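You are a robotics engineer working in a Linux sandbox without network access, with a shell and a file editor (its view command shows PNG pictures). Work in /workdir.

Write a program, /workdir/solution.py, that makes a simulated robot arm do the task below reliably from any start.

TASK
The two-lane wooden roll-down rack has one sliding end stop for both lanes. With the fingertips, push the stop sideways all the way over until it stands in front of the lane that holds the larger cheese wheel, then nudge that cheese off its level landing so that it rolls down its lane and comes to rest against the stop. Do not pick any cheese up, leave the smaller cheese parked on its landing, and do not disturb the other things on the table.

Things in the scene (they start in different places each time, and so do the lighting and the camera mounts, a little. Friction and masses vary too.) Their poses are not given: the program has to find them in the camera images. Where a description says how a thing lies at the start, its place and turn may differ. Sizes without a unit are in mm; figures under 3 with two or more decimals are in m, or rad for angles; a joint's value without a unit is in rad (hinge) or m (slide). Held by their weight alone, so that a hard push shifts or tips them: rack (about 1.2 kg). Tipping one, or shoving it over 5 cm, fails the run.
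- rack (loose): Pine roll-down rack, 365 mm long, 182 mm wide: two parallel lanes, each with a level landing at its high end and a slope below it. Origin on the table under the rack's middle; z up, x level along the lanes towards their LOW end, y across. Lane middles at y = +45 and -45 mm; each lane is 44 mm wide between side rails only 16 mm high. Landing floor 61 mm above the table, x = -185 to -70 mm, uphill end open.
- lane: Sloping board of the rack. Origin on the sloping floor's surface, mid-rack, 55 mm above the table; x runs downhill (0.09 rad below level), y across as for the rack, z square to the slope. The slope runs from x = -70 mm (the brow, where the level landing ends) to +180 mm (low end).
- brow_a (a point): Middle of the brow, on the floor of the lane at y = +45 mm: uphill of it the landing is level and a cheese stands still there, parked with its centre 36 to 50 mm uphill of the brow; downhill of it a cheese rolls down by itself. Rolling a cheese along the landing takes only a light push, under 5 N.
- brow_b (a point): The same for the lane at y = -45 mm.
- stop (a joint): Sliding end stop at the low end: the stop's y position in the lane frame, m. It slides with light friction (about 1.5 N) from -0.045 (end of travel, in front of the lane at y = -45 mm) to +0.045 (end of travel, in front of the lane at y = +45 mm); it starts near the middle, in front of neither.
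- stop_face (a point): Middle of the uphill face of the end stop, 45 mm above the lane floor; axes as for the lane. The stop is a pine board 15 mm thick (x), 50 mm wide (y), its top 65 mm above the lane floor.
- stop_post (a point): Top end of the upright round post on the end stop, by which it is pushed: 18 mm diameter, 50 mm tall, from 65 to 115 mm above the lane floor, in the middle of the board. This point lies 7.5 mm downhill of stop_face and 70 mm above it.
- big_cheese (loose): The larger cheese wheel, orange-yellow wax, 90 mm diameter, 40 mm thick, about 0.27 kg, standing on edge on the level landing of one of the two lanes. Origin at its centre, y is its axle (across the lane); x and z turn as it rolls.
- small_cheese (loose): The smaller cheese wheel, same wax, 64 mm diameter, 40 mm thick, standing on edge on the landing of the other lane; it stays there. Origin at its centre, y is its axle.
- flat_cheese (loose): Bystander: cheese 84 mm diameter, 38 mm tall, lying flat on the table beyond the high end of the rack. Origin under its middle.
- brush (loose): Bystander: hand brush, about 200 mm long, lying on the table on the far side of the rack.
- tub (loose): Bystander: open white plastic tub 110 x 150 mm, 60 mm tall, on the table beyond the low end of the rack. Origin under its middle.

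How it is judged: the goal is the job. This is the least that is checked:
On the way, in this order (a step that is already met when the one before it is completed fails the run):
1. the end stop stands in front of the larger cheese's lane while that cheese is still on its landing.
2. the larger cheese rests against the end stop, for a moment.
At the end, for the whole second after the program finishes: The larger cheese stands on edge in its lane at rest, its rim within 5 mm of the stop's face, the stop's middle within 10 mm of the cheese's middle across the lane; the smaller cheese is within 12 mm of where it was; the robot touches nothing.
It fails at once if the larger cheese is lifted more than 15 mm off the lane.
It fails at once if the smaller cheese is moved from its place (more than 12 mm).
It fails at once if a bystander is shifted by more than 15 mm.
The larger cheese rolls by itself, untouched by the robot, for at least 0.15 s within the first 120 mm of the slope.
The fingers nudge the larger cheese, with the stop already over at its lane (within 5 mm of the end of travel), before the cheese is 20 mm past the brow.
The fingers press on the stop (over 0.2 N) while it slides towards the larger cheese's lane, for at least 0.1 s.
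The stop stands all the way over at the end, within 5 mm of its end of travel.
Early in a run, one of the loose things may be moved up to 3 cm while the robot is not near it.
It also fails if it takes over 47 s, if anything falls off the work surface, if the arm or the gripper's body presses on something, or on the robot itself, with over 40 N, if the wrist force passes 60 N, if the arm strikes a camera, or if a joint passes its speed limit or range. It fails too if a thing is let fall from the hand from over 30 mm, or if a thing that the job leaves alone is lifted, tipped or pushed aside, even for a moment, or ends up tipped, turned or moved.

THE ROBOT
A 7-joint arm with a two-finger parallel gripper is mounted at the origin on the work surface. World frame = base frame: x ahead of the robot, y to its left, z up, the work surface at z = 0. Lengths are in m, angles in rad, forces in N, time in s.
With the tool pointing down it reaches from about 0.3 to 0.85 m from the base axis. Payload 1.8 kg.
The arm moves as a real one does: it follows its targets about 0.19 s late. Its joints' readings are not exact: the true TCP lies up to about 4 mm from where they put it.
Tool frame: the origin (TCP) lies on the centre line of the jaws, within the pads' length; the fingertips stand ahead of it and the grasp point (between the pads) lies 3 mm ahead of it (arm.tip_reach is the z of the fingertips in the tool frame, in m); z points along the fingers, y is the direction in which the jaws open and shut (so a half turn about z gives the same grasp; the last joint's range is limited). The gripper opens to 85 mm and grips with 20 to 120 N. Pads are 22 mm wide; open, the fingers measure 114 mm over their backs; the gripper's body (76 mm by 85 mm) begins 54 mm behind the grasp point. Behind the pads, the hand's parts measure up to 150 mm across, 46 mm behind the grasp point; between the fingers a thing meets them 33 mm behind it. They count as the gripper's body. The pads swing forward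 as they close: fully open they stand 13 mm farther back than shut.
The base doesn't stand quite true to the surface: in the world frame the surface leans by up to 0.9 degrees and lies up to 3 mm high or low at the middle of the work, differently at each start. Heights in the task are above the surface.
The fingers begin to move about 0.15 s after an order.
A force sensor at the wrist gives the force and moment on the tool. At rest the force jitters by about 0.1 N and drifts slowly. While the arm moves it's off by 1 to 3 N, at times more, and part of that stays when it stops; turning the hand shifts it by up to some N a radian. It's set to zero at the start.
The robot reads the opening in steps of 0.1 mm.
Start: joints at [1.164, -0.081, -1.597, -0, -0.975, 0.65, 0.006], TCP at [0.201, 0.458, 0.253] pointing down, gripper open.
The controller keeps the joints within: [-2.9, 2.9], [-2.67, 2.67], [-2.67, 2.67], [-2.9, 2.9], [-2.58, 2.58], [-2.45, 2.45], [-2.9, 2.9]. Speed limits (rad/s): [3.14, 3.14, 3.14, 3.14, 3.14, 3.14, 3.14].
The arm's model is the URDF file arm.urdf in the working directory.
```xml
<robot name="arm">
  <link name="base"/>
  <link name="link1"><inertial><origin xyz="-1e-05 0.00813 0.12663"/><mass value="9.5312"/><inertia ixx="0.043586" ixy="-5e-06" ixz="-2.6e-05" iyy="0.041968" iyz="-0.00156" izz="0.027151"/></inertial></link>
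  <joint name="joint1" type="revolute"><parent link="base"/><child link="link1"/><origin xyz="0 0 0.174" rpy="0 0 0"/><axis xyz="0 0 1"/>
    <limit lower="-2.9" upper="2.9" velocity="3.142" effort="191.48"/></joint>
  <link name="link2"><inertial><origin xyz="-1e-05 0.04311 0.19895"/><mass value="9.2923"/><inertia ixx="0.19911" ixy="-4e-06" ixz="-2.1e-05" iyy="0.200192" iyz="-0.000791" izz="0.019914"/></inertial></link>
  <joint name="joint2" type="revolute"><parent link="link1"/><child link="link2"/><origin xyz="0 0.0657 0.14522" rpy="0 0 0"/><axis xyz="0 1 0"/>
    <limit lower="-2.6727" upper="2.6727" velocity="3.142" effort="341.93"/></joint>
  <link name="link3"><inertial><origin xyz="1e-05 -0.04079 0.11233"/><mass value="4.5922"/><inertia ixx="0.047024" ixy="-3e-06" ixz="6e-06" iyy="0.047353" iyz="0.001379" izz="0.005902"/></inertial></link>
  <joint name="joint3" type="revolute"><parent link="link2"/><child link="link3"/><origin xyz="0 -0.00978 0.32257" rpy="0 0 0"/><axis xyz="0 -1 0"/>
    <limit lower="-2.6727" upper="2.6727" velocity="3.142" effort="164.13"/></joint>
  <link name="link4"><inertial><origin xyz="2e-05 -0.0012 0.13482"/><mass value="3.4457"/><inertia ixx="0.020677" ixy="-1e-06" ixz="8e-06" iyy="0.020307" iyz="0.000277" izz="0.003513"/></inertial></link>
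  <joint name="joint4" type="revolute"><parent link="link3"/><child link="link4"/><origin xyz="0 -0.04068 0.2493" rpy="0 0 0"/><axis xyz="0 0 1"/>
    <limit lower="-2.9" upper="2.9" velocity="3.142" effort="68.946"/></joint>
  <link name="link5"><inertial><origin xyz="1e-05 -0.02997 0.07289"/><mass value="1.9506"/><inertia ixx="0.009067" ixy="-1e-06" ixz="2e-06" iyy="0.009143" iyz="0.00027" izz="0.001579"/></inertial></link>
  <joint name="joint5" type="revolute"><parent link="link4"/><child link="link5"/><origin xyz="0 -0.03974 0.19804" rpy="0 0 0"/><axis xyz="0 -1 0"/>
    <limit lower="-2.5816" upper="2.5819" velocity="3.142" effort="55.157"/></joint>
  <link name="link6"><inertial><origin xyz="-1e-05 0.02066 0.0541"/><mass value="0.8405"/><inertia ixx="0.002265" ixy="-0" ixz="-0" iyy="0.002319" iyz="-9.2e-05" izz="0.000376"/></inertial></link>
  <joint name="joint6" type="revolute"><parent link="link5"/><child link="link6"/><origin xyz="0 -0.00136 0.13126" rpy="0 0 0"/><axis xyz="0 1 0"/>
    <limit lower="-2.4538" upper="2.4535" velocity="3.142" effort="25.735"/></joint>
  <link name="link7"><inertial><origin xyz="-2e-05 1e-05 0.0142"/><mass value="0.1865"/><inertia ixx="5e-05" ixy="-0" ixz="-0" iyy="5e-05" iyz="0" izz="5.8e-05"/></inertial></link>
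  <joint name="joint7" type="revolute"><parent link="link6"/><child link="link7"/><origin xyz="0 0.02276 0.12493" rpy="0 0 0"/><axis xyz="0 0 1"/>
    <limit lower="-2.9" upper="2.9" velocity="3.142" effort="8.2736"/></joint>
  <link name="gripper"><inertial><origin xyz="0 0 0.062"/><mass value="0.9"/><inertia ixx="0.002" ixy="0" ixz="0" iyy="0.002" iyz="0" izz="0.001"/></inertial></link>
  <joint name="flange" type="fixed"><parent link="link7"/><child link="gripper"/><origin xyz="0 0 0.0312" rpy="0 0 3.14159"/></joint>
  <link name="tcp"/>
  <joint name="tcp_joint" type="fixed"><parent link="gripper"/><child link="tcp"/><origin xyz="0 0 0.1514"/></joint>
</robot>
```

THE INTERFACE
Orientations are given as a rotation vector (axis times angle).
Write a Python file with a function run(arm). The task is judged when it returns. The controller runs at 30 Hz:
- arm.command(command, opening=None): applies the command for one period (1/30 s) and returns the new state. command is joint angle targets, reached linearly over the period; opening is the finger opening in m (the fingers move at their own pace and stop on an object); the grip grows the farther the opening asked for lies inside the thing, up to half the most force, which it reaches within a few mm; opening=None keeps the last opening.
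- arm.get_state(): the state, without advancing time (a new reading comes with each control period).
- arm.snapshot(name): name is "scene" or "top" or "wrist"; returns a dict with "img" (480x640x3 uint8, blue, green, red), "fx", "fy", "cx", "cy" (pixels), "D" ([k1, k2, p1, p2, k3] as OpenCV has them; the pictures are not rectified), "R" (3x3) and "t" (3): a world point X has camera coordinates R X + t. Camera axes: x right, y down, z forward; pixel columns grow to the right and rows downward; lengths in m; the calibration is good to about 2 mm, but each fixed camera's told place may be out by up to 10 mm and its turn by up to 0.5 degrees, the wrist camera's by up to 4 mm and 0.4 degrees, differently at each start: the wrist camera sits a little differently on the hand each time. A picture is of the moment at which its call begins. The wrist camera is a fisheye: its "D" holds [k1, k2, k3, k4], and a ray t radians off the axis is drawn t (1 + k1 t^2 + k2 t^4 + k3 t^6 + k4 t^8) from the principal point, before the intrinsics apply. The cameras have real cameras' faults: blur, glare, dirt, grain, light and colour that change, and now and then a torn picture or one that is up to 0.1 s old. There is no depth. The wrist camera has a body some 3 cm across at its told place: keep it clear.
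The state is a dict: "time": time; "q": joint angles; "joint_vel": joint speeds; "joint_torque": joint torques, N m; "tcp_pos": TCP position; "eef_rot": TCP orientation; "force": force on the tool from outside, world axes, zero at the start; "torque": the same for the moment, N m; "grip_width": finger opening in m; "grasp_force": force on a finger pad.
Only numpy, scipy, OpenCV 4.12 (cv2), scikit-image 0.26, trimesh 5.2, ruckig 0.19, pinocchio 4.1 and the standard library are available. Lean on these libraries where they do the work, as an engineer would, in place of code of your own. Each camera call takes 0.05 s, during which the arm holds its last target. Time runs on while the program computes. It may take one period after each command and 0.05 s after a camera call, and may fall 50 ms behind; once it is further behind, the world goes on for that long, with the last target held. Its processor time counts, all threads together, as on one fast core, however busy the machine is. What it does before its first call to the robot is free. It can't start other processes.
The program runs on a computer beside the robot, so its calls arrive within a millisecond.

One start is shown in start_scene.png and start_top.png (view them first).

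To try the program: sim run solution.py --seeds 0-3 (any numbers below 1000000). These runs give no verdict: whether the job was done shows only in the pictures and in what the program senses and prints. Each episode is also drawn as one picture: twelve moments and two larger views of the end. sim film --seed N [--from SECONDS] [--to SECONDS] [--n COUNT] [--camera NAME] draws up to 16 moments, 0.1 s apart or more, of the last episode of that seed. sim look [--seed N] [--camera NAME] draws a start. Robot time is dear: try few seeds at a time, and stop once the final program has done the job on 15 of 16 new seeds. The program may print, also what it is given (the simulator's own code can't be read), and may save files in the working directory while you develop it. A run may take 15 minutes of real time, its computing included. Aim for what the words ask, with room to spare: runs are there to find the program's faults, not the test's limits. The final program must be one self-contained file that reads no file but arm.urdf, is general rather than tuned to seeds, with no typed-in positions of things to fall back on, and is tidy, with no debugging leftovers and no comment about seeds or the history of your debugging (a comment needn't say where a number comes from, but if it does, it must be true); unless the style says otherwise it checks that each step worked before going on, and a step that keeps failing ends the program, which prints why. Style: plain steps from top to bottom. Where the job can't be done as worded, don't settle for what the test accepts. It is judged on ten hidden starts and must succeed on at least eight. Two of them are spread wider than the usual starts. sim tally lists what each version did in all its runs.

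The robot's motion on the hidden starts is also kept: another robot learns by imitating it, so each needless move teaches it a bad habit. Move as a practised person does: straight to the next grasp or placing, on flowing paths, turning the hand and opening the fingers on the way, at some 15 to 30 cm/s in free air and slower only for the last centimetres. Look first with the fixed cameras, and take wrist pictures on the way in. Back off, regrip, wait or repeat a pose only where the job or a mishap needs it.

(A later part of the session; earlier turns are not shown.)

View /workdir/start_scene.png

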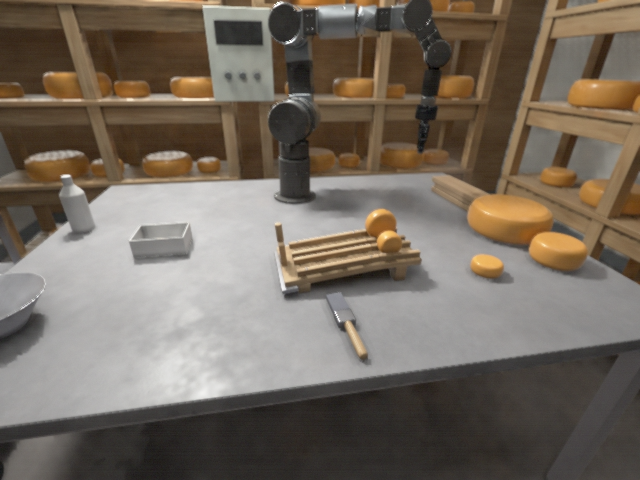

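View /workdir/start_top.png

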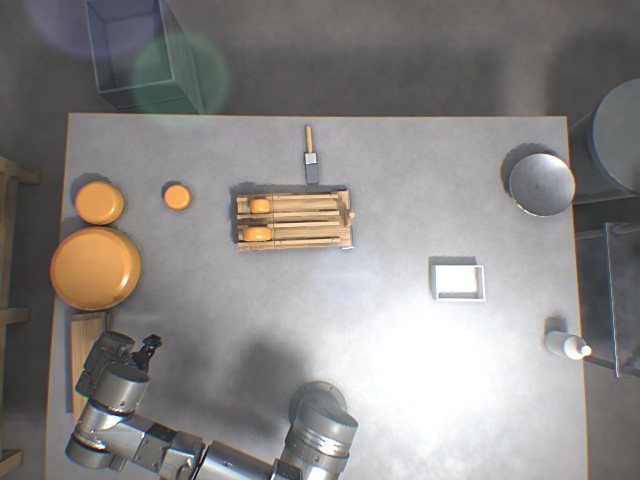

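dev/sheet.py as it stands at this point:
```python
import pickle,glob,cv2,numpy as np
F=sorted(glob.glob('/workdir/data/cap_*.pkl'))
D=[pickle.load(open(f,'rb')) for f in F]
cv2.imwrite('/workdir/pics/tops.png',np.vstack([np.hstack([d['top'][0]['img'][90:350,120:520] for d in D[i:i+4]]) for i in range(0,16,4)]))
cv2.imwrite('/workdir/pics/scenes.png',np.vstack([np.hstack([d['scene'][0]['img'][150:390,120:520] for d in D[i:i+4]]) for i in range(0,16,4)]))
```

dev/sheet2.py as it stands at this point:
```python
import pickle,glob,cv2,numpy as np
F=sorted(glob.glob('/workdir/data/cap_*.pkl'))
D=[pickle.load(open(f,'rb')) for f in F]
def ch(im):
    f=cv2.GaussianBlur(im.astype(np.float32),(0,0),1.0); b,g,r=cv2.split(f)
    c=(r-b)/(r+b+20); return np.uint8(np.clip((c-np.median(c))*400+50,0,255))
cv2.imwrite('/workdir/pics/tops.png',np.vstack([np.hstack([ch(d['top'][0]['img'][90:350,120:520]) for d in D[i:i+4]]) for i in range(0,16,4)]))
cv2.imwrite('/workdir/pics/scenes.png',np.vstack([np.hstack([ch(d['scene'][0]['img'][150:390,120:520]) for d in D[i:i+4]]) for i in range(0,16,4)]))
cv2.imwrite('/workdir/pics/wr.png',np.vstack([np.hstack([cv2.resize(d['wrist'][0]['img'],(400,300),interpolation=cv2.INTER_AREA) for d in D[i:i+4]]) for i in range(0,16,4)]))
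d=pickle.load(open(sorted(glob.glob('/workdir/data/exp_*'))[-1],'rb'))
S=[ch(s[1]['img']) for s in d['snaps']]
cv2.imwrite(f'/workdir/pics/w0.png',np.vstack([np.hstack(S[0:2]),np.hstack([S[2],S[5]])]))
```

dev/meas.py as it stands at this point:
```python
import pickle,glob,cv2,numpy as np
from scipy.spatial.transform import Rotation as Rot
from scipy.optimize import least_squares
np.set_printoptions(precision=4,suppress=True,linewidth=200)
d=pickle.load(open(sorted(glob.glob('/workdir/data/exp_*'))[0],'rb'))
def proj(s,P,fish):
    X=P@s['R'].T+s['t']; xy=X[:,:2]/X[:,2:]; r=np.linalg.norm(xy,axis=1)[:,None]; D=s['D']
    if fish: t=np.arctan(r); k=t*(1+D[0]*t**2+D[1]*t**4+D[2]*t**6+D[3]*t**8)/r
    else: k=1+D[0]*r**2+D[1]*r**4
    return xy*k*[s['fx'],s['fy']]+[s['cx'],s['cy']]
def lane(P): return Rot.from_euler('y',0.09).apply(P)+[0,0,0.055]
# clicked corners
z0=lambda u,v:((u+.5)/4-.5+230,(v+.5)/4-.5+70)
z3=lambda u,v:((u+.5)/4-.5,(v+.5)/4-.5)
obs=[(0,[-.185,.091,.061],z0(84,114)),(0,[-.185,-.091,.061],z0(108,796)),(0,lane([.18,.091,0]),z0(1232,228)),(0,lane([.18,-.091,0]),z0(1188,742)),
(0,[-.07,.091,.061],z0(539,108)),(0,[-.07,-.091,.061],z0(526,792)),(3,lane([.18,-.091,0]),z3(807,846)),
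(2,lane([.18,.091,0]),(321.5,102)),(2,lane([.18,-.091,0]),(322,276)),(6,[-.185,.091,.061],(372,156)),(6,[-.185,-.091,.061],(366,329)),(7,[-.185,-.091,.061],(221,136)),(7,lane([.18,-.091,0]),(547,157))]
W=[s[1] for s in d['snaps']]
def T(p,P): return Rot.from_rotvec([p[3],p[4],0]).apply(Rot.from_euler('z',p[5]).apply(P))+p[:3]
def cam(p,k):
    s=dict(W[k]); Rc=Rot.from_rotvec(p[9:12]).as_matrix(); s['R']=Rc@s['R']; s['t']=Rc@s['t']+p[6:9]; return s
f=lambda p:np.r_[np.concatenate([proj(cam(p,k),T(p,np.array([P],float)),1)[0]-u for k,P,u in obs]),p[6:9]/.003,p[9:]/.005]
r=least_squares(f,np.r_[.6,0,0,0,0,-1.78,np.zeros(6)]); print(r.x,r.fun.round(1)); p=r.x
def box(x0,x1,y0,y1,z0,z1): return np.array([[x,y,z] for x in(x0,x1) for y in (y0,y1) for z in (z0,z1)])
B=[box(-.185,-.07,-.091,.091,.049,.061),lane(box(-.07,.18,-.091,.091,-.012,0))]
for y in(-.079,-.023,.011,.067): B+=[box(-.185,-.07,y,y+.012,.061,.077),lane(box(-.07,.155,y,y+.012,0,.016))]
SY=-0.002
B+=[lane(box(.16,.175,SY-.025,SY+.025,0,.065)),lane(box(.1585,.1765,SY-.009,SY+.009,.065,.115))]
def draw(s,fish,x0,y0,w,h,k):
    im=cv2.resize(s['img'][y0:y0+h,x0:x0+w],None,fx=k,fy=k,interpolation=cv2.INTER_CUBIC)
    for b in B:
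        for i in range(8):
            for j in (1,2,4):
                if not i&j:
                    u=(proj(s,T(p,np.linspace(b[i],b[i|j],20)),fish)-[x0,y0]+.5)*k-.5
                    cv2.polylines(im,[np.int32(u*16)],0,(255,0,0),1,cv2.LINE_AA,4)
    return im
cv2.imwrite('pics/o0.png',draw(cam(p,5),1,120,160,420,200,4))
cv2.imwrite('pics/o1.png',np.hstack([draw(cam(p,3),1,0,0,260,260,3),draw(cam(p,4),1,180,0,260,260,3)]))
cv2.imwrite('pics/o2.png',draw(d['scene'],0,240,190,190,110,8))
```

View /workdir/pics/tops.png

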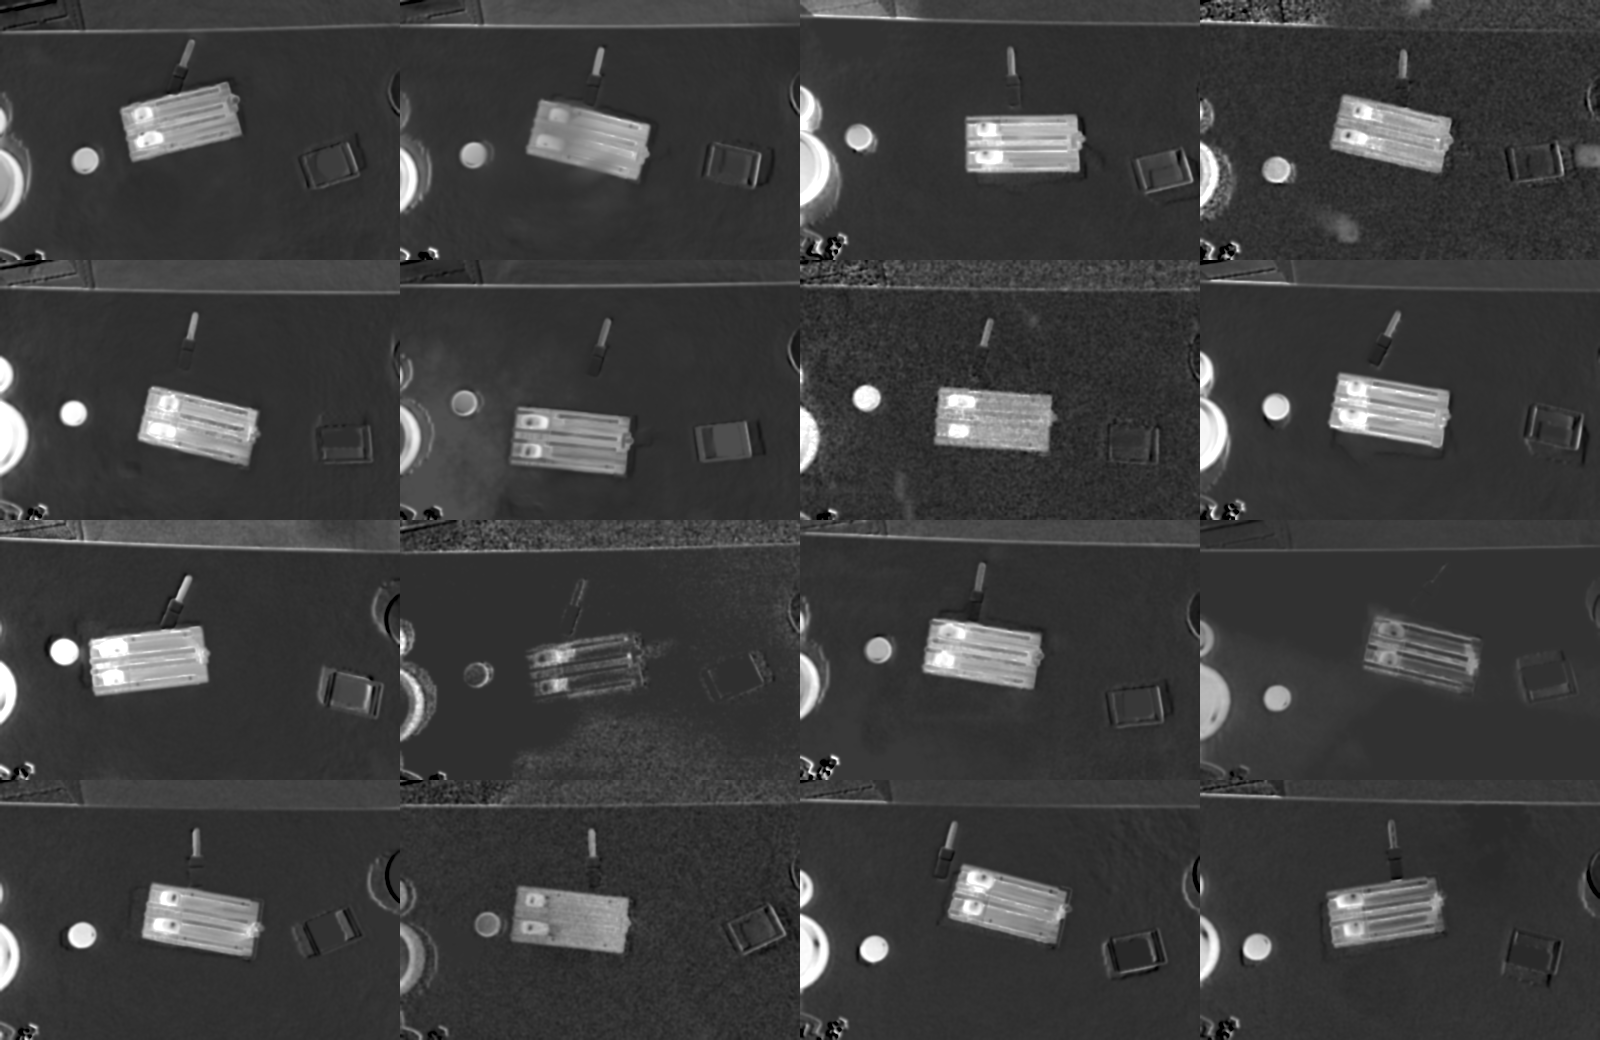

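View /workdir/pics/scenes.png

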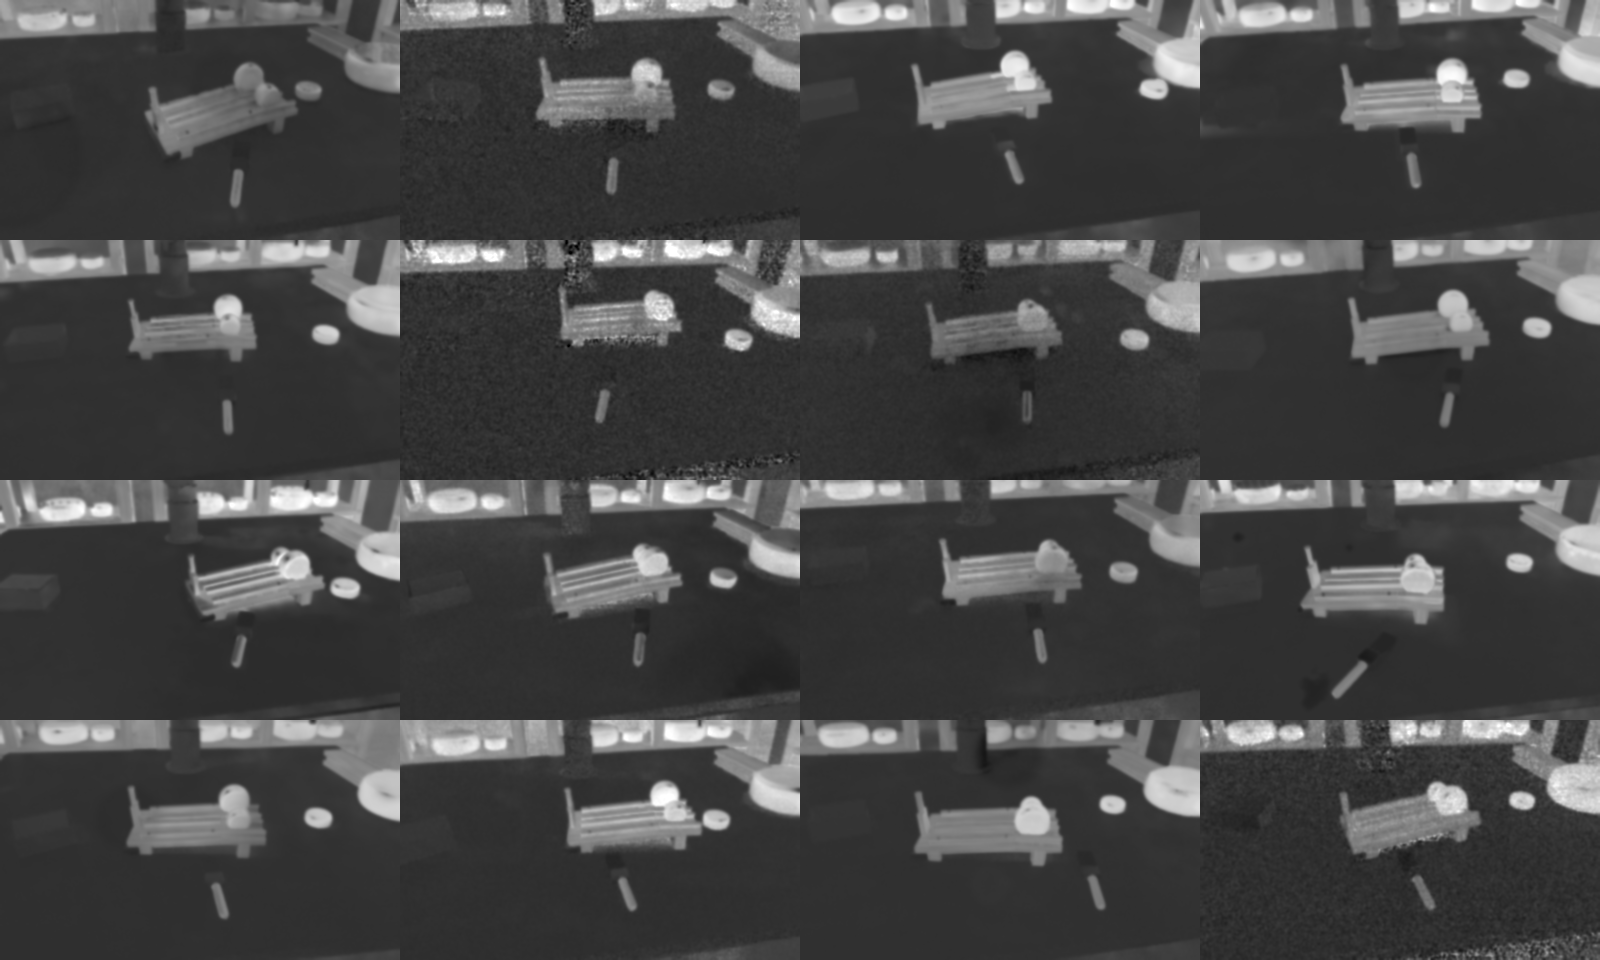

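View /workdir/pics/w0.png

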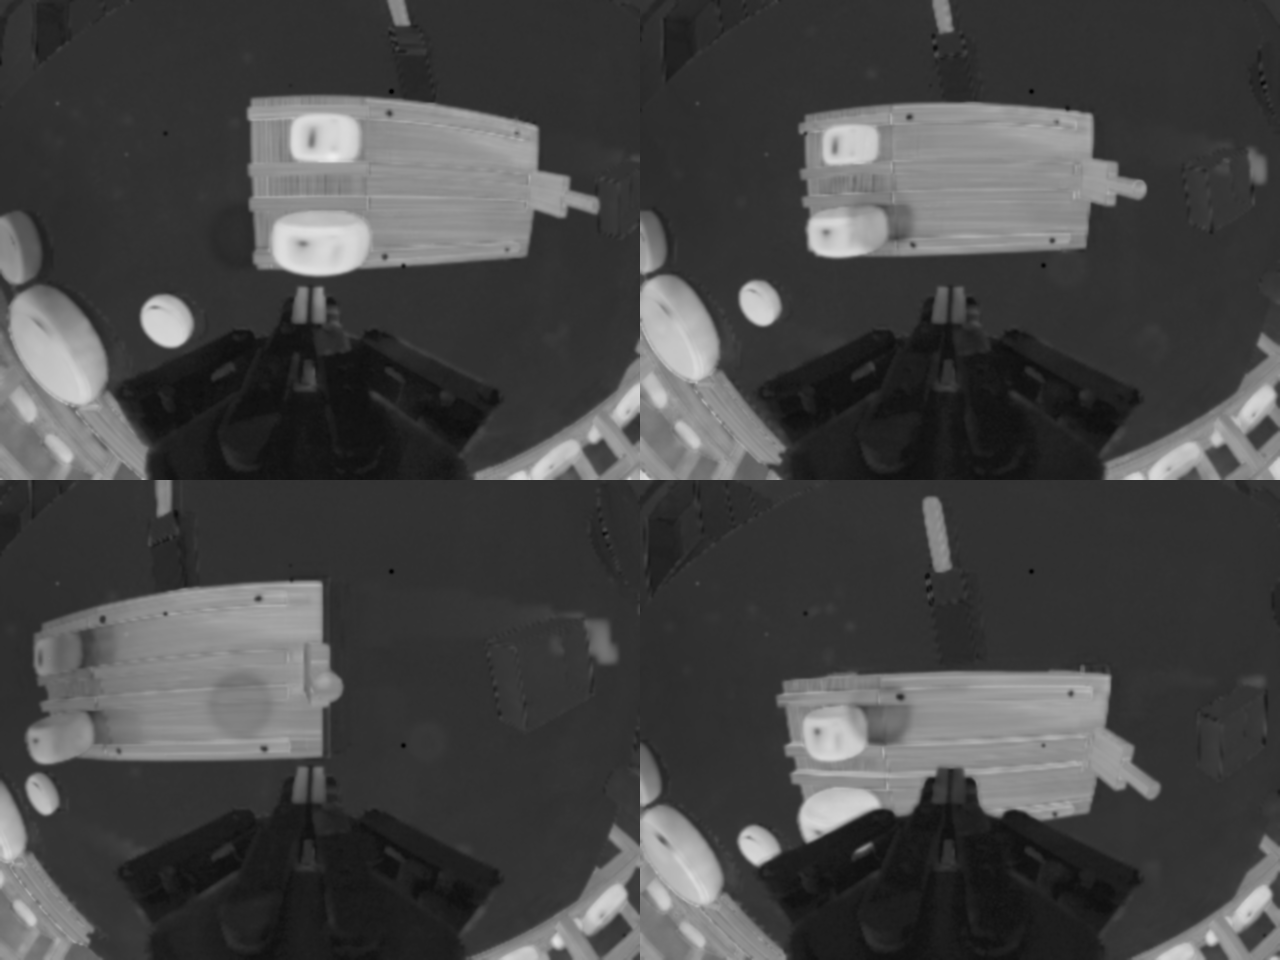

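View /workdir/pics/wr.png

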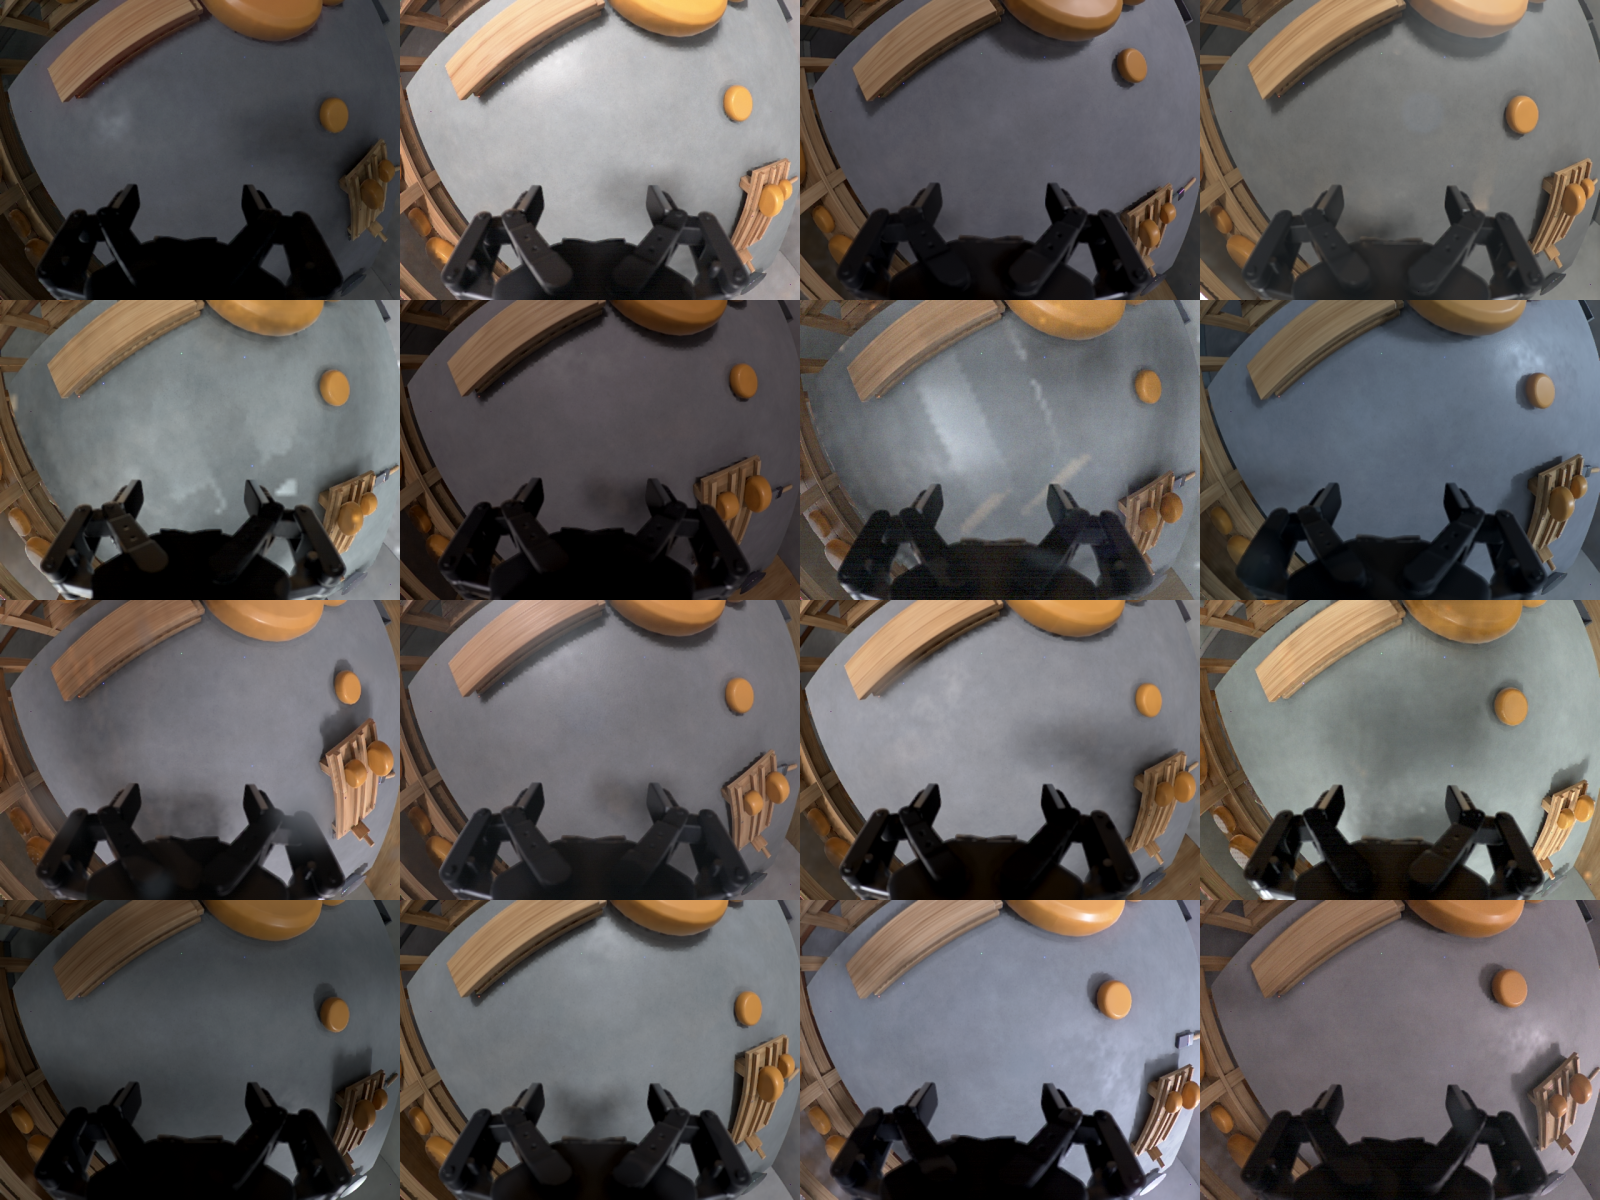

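```bash
cd /workdir; cat > solution.py <<'E'
"""Slide the rack's end stop in front of the larger cheese, then nudge that cheese down its lane.

Seeing: the table is grey, the wood is warm and the wax is warmer still, so the outlines of a
model of the rack and its cheeses are fitted to the steps of warmth in each picture.
Moving: the fingertips follow splines laid out in the rack's frame, which shift smoothly when a
wrist picture taken on the way corrects the rack's pose.
"""
from dataclasses import dataclass, replace
from itertools import product

import cv2
import numpy as np
import pinocchio as pin
from scipy.interpolate import BSpline
from scipy.ndimage import gaussian_filter1d
from scipy.spatial.transform import Rotation

cv2.setNumThreads(1)

# The rack, in m and rad.
SLOPE = 0.09
LANE_ORIGIN = np.array([0.0, 0.0, 0.055])
LANE_AXES = Rotation.from_euler("y", SLOPE).as_matrix()
LANE_Y = 0.045
HIGH_END, BROW, LOW_END, HALF_WIDTH = -0.185, -0.070, 0.180, 0.091
LANDING_Z, RAIL_HEIGHT = 0.061, 0.016
STOP_FACE, POST_X, POST_RADIUS, POST_TOP = 0.160, 0.1675, 0.009, 0.115
BIG_RADIUS, SMALL_RADIUS, PARKED_X = 0.045, 0.032, BROW - 0.043

# The hand.
PERIOD, SNAPSHOT_TIME = 1 / 30, 0.05
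OPENING = 0.008            # nearly shut, so that the two fingertips cradle the post
PAD_HALF_WIDTH = 0.011
FINGER_BACK = 0.012        # from the jaws' centre line to the back of a fingertip
LEAN = 0.26                # for the nudge the fingers point a little downhill
CRUISE, ACCELERATION = 0.28, 0.7
HAND_IN_PICTURE = np.array([(95, 480), (95, 375), (235, 310), (262, 310), (278, 270), (354, 270),
                            (370, 310), (397, 310), (537, 375), (537, 480)], np.int32)
TRIES = 3


class Failure(Exception):
    """A step did not work; the message says why."""


# ---------------------------------------------------------------- the model of the rack

POSE, STOP, BIG, SMALL = slice(0, 6), 6, 7, 8


@dataclass
class Rack:
    """state: x, y, z, roll, pitch, yaw, the stop's y, the larger and the smaller cheese's x."""
    state: np.ndarray
    side: int              # +1 or -1: the sign of y of the larger cheese's lane

    @property
    def axes(self):
        return pin.rpy.rpyToMatrix(*self.state[3:6])

    def to_world(self, points):
        return points @ self.axes.T + self.state[:3]

    def with_value(self, index, value):
        state = self.state.copy()
        state[index] = value
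        return replace(self, state=state)


def from_lane(points):
    return np.asarray(points) @ LANE_AXES.T + LANE_ORIGIN


def floor_z(x):
    return np.minimum(LANDING_Z, LANE_ORIGIN[2] - np.tan(SLOPE) * x)


def box(*ranges):
    return np.array(list(product(*ranges)))


def wheel(radius):
    """A cheese with rounded edges, its axle along y."""
    turn = np.linspace(0, 2 * np.pi, 32, endpoint=False)
    profile = [(0.020, radius - 0.009), (0.0175, radius - 0.003), (0.011, radius - 0.0005)]
    return np.array([(r * np.cos(a), sign * y, r * np.sin(a))
                     for y, r in profile for sign in (-1, 1) for a in turn])


ACROSS = (-HALF_WIDTH, HALF_WIDTH)
RAILS = [(y - 0.006, y + 0.006) for y in (-0.073, -0.017, 0.017, 0.073)]
FRAME_PARTS = (
    [box((HIGH_END, BROW), ACROSS, (LANDING_Z - 0.012, LANDING_Z)),
     from_lane(box((BROW, LOW_END), ACROSS, (-0.012, 0)))]
    + [box((HIGH_END, BROW), rail, (LANDING_Z, LANDING_Z + RAIL_HEIGHT)) for rail in RAILS]
    + [from_lane(box((BROW, 0.145), rail, (0, RAIL_HEIGHT))) for rail in RAILS]
    + [box((x - 0.015, x + 0.015), ACROSS, (0, floor_z(x) - 0.01)) for x in (-0.13, 0.13)])
STOP_PARTS = [
    from_lane(box((STOP_FACE, STOP_FACE + 0.015), (-0.025, 0.025), (0, 0.065))),
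    from_lane([(POST_X + POST_RADIUS * np.cos(a), POST_RADIUS * np.sin(a), z)
               for a in np.linspace(0, 2 * np.pi, 12, endpoint=False) for z in (0.065, POST_TOP)])]
BIG_WHEEL, SMALL_WHEEL = wheel(BIG_RADIUS), wheel(SMALL_RADIUS)
RESTING_X = from_lane([STOP_FACE - BIG_RADIUS, 0, BIG_RADIUS])[0]


def parts_of(rack):
    """Convex parts in the rack's frame, each with the entry of the state that moves it (or 0)."""
    stop, big, small = rack.state[STOP:]
    y = rack.side * LANE_Y
    return ([(part, 0) for part in FRAME_PARTS]
            + [(part + (0, stop, 0), STOP) for part in STOP_PARTS]
            + [(BIG_WHEEL + (big, y, floor_z(big) + BIG_RADIUS), BIG),
               (SMALL_WHEEL + (small, -y, LANDING_Z + SMALL_RADIUS), SMALL)])


# ---------------------------------------------------------------- seeing

class Picture:
    """A camera picture, reduced to its warmth (red against blue), with its calibration."""

    def __init__(self, name, shot):
        self.name = name
        self.R, self.t, self.D = (np.asarray(shot[key], float) for key in "RtD")
        self.focal, self.centre = (shot["fx"], shot["fy"]), (shot["cx"], shot["cy"])
        blue, _, red = cv2.split(cv2.GaussianBlur(shot["img"].astype(np.float32), (0, 0), 0.8))
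        self.warmth = (red - blue) / (red + blue + 20)

    def rays(self, points):
        seen = points @ self.R.T + self.t
        return seen[:, :2] / np.maximum(seen[:, 2:], 0.02)

    def project(self, points):
        rays = self.rays(points)
        r = np.hypot(*rays.T)[:, None] + 1e-9
        if self.name == "wrist":
            angle = np.arctan(r)
            scale = angle * np.polyval([*self.D[3::-1], 1], angle ** 2) / r
        else:
            scale = np.polyval([self.D[4], self.D[1], self.D[0], 1], np.minimum(r, 1.3) ** 2)
        return rays * scale * self.focal + self.centre

    def sample(self, pixels):
        return cv2.remap(self.warmth, pixels.astype(np.float32), None, cv2.INTER_LINEAR,
                         borderMode=cv2.BORDER_REPLICATE)


def take_picture(arm, name):
    return Picture(name, arm.snapshot(name))


def outline(picture, rack):
    """World points on the model's visible steps of warmth, their pixel normals and their movers."""
    points, tangents, movers = [], [], []
    cover = np.zeros(picture.warmth.shape, np.uint8)
    for part, mover in parts_of(rack):
        hull = cv2.convexHull(picture.rays(rack.to_world(part)).astype(np.float32), returnPoints=False)
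        corners = part[np.r_[hull[:, 0], hull[0]]]
        sides = np.diff(corners, axis=0)
        lengths = np.linalg.norm(sides, axis=1)
        reached = np.r_[0, np.cumsum(lengths)]
        along = np.arange(0.002, reached[-1], 0.004 if mover else 0.007)
        k = np.searchsorted(reached, along) - 1
        tangent = sides[k] / lengths[k, None]
        points.append(corners[k] + tangent * (along - reached[k])[:, None])
        tangents.append(tangent)
        movers.append(np.full(len(k), mover))
        ring = np.vstack([corners, points[-1]])[np.argsort(np.r_[reached, along])]
        cv2.fillPoly(cover, [np.int32(picture.project(rack.to_world(ring)).round())], 1 + (mover >= BIG))
    if picture.name == "wrist":
        cv2.fillPoly(cover, [HAND_IN_PICTURE], 3)
    local, tangents, movers = np.vstack(points), np.vstack(tangents), np.concatenate(movers)

    points = rack.to_world(local)
    pixels = picture.project(points)
    step = picture.project(rack.to_world(local + 1e-4 * tangents)) - pixels
    normals = step[:, ::-1] * (1, -1) / (np.linalg.norm(step, axis=1, keepdims=True) + 1e-12)
    size = np.array(cover.shape[::-1])
    u, v = np.clip((pixels + 2.5 * normals).round(), 0, size - 1).astype(int).T
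    cheese = movers >= BIG
    keep = ((cover[v, u] <= cheese) & np.all((pixels > 6) & (pixels < size - 7), axis=1)
            & (~cheese | (local[:, 2] > floor_z(local[:, 0]) + RAIL_HEIGHT + 0.003)))
    return points[keep], normals[keep], movers[keep]


def find_steps(picture, pixels, normals, reach):
    """For each pixel: how far out along its normal the warmth falls most, and how steeply."""
    offsets = np.arange(-reach - 3, reach + 4)
    profiles = picture.sample(pixels[:, None] + offsets[:, None] * normals[:, None])
    fall = -gaussian_filter1d(profiles, 1.0, axis=1, order=1)
    best = np.argmax((fall * np.exp(-0.5 * (offsets / reach) ** 2))[:, 3:-3], axis=1) + 3
    before, peak, after = (fall[np.arange(len(fall)), best + k] for k in (-1, 0, 1))
    between = 0.5 * (before - after) / np.minimum(before - 2 * peak + after, -1e-6)
    return offsets[best] + np.clip(between, -0.5, 0.5), peak


def fit(picture, rack):
    """Fit the model to a picture. Also gives, for each mover, how well its outline was found."""
    spread = np.array([0.03, 0.03, 0.004, 0.008, 0.008, 0.1, 0.01, 0.015, 0.015])
    expected = rack.state.copy()
    expected[2:5] = 0
    near = picture.name == "wrist"
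    for reach in (36, 14, 6, 3) if near else (12, 6, 3):
        points, normals, movers = outline(picture, rack)
        if len(points) < 30:
            return rack, dict.fromkeys((0, STOP, BIG, SMALL), 0.0)
        pixels = picture.project(points)
        offsets, steepness = find_steps(picture, pixels, normals, reach)

        # How each offset changes with the state.
        push = np.stack([np.sum((picture.project(points + 1e-4 * axis) - pixels) * normals, axis=1)
                         for axis in np.eye(3)], axis=1) / 1e-4
        x_axis, y_axis, _ = rack.axes.T
        turn = np.cross(points - rack.state[:3], push) @ rack.axes
        jacobian = np.c_[push, turn, (movers == STOP) * (push @ y_axis),
                         (movers == BIG) * (push @ x_axis), (movers == SMALL) * (push @ x_axis)]

        clear = np.clip(steepness / max(0.3 * np.median(steepness), 0.004) - 0.5, 0, 1)
        change = np.zeros(9)
        for tolerance in np.geomspace(reach / 2, max(reach / 8, 0.7), 6):
            weights = clear / (1 + ((offsets - jacobian @ change) / tolerance) ** 2) ** 2
            weighted = jacobian.T * weights / (1.5 + tolerance) ** 2
            change = np.linalg.solve(weighted @ jacobian + np.diag(spread ** -2),
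                                     weighted @ offsets + (expected - rack.state) / spread ** 2)
        rack = replace(rack, state=rack.state + change)

    found = clear * (np.abs(offsets - jacobian @ change) < (1.5 if near else 1.0))
    return rack, {mover: found[movers == mover].sum() / max(np.sum(movers == mover), 20)
                  for mover in (0, STOP, BIG, SMALL)}


def find_board(pictures):
    """x, y and yaw (up to a half turn) of the best warm rectangle of the rack's size within reach."""
    cell = 0.008
    x, y = np.meshgrid(np.arange(0.1, 1.1, cell), np.arange(-0.65, 0.65, cell))
    plane = np.c_[x.ravel(), y.ravel(), np.full(x.size, LANDING_Z)]
    warm = np.zeros(x.shape, np.float32)
    for picture in pictures:
        warmth = picture.sample(picture.project(plane).reshape(*x.shape, 2))
        warm += np.clip((warmth - np.median(warmth) - 0.02) / 0.1, 0, 1)
    u, v = np.meshgrid(*[np.arange(-32, 33) * cell] * 2)
    best = []
    for yaw in np.radians(np.arange(0, 180, 5)):
        outside = np.maximum(np.abs(u * np.cos(yaw) + v * np.sin(yaw)) - (LOW_END - HIGH_END) / 2,
                             np.abs(v * np.cos(yaw) - u * np.sin(yaw)) - HALF_WIDTH)
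        board, margin = outside < 0, (outside > 0) & (outside < 0.035)
        match = cv2.filter2D(warm, -1, np.float32(board / board.sum() - margin / margin.sum()))
        k = match.argmax()
        best.append((match.flat[k], x.flat[k], y.flat[k], yaw))
    return max(best)[1:]


def survey(arm):
    """Find the rack, its low end and the larger cheese's lane with the fixed cameras."""
    pictures = [take_picture(arm, name) for name in ("scene", "top")]
    x, y, yaw = find_board(pictures)
    results = []
    for heading, side in product((yaw, yaw - np.pi), (1, -1)):
        guess = Rack(np.array([x, y, 0, 0, 0, heading, 0, PARKED_X, PARKED_X]), side)
        racks, found = zip(*(fit(picture, guess) for picture in pictures))
        scores = np.array([np.mean(list(f.values())) for f in found]) + 1e-6
        state = np.average([rack.state for rack in racks], axis=0, weights=scores ** 4)
        results.append((scores.mean(), Rack(state, side), scores))
    return results
E
cat > dev/t1.py <<'E'
import os; os.environ['OPENBLAS_NUM_THREADS']='1'
import pickle,glob,cv2,numpy as np,sys,time
sys.path.insert(0,'.')
from solution import *
np.set_printoptions(precision=4,suppress=True,linewidth=200)
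def overlay(shot,name,rack,k=3,pad=15):
    p=Picture(name,shot); P,N,M=outline(p,rack); u=p.project(P)
    im=cv2.resize(shot['img'],None,fx=k,fy=k,interpolation=cv2.INTER_CUBIC)
    for a,m in zip(u,M): cv2.circle(im,tuple(np.int32((a+.5)*k)),1,{0:(255,0,0),6:(0,0,255),7:(0,160,0),8:(255,0,255)}[m],-1)
    return im,u
if __name__=='__main__':
  class A:
    def __init__(s,d): s.d=d
    def snapshot(s,n): return s.d[n][0]
  for f in sorted(glob.glob('data/cap_*.pkl')):
    d=pickle.load(open(f,'rb')); t=time.process_time(); r=survey(A(d)); t=time.process_time()-t
    r.sort(key=lambda a:-a[0]); print('%.3f'%t,r[0][1].side,r[0][1].state,*[(a[2].round(2)) for a in r])
  d=pickle.load(open(sorted(glob.glob('data/exp_*'))[0],'rb'))
  ims=[]
  for s in d['snaps']:
    g=Rack(np.array([.587+.02,.018-.02,0,0,0,-1.77+.05,0,PARKED_X,PARKED_X]),-1)
    t=time.process_time(); p=Picture('wrist',s[1]); r,f=fit(p,g); t=time.process_time()-t
    _,f2=fit(p,replace(g,side=1))
    print('%.3f'%t,r.state,np.array(list(f.values())).round(2),np.array(list(f2.values())).round(2)); ims.append(overlay(s[1],'wrist',r)[0])
  cv2.imwrite('pics/o0.png',np.vstack([ims[0][230:880,680:1900],ims[5][480:1100,380:1600]]))
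E
python3 dev/t1.py
```

View /workdir/pics/o0.png

```text
0.237 -1 [ 0.65    0.0629 -0.0012 -0.0011 -0.0006 -1.344  -0.0052 -0.1122 -0.1144] [0.73 0.59] [0.41 0.43] [0.18 0.39] [0.12 0.38]
0.213 -1 [ 0.5698  0.0255  0.003  -0.0001  0.0007 -1.809  -0.0054 -0.1141 -0.11  ] [0.67 0.64] [0.44 0.52] [0.21 0.3 ] [0.19 0.28]
0.212 -1 [ 0.5504 -0.0607 -0.001   0.0016 -0.0016 -1.5221 -0.001  -0.112  -0.1172] [0.69 0.77] [0.54 0.61] [0.23 0.51] [0.17 0.44]
0.213 -1 [ 0.6014  0.0204 -0.0005  0.001   0.0016 -1.7656 -0.0056 -0.1178 -0.1116] [0.69 0.68] [0.61 0.54] [0.16 0.46] [0.11 0.48]
0.211 -1 [ 0.4924  0.0125  0.0024 -0.0019  0.0002 -1.7826  0.0046 -0.1111 -0.1102] [0.61 0.74] [0.44 0.57] [0.23 0.49] [0.21 0.41]
0.223 1 [ 0.4404  0.0818  0.0014  0.0007  0.0011 -1.6514 -0.0003 -0.1212 -0.1243] [0.85 0.68] [0.51 0.56] [0.31 0.46] [0.3  0.45]
0.189 1 [ 0.5227  0.0045  0.0022 -0.0022  0.0011 -1.6069  0.0011 -0.1085 -0.1135] [0.8  0.65] [0.54 0.57] [0.14 0.41] [0.16 0.37]
0.202 -1 [ 0.5431  0.047   0.0037 -0.0008  0.0016 -1.6912 -0.0025 -0.1117 -0.116 ] [0.79 0.73] [0.51 0.64] [0.14 0.45] [0.14 0.4 ]
0.215 1 [ 0.5835  0.1419 -0.0008  0.001   0.0011 -1.421  -0.0054 -0.1043 -0.1178] [0.68 0.67] [0.39 0.56] [0.19 0.32] [0.12 0.32]
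0.205 1 [ 0.5633  0.0513 -0.0006  0.0013  0.001  -1.431  -0.0076 -0.1135 -0.1216] [0.51 0.54] [0.48 0.48] [0.14 0.37] [0.17 0.32]
0.224 1 [ 0.5798  0.0477  0.0014 -0.0017  0.0018 -1.6833 -0.0028 -0.1095 -0.1206] [0.78 0.63] [0.51 0.57] [0.17 0.46] [0.11 0.43]
0.231 1 [ 0.5981 -0.0695 -0.002   0.0002  0.0007 -1.7998 -0.0065 -0.1193 -0.1077] [0.59 0.45] [0.42 0.49] [0.2  0.53] [0.22 0.47]
0.195 -1 [ 0.5855 -0.0141 -0.0035 -0.0002  0.0001 -1.7446 -0.0069 -0.1044 -0.1134] [0.79 0.64] [0.53 0.55] [0.14 0.48] [0.14 0.43]
0.225 -1 [ 0.578   0.0991 -0.0004  0.0011 -0.0003 -1.6796 -0.0033 -0.112  -0.1203] [0.67 0.67] [0.54 0.67] [0.22 0.36] [0.19 0.36]
0.212 1 [ 0.6231 -0.017  -0.0011 -0.0018  0.0015 -1.7848  0.0015 -0.1078 -0.1123] [0.75 0.66] [0.44 0.56] [0.17 0.38] [0.18 0.34]
0.207 1 [ 0.5833  0.0389 -0.0008  0.001   0.0014 -1.3792  0.0014 -0.1092 -0.1139] [0.85 0.78] [0.5  0.63] [0.24 0.54] [0.25 0.46]
0.043 [ 0.5851  0.0175 -0.0029 -0.0016  0.0047 -1.7813  0.0061 -0.1138 -0.1103] [0.95 1.   0.67 0.9 ] [0.95 1.   0.39 0.28]
0.041 [ 0.5854  0.018  -0.0023 -0.0032  0.0009 -1.7802  0.0059 -0.1162 -0.1122] [0.96 0.95 0.77 0.76] [0.95 0.95 0.24 0.32]
0.037 [ 0.587   0.0159 -0.0016 -0.0007  0.005  -1.7795  0.0059 -0.1177 -0.1128] [0.84 0.96 0.6  0.53] [0.81 0.72 0.07 0.09]
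0.033 [ 0.5888  0.0167 -0.002  -0.0013  0.0007 -1.7816  0.     -0.113  -0.113 ] [0.97 0.   0.   0.  ] [0.97 0.   0.   0.  ]
0.035 [ 0.5914  0.0138 -0.0019  0.0002  0.0019 -1.7815  0.0058 -0.113  -0.113 ] [0.93 0.15 0.   0.  ] [0.93 0.15 0.   0.  ]
0.036 [ 0.5865  0.0185 -0.0023 -0.0036  0.002  -1.7777  0.0065 -0.1136 -0.1113] [0.86 0.97 0.8  0.74] [0.83 0.95 0.37 0.2 ]
0.030 [ 0.5855  0.0177 -0.0018 -0.0044  0.0032 -1.7813  0.006  -0.1149 -0.1127] [1.   1.   0.52 0.67] [0.93 1.   0.22 0.21]
0.034 [ 0.5847  0.0169 -0.0045  0.0005  0.0006 -1.7844  0.0062 -0.1147 -0.113 ] [1.   1.   0.49 0.  ] [1.   1.   0.   0.11]
```

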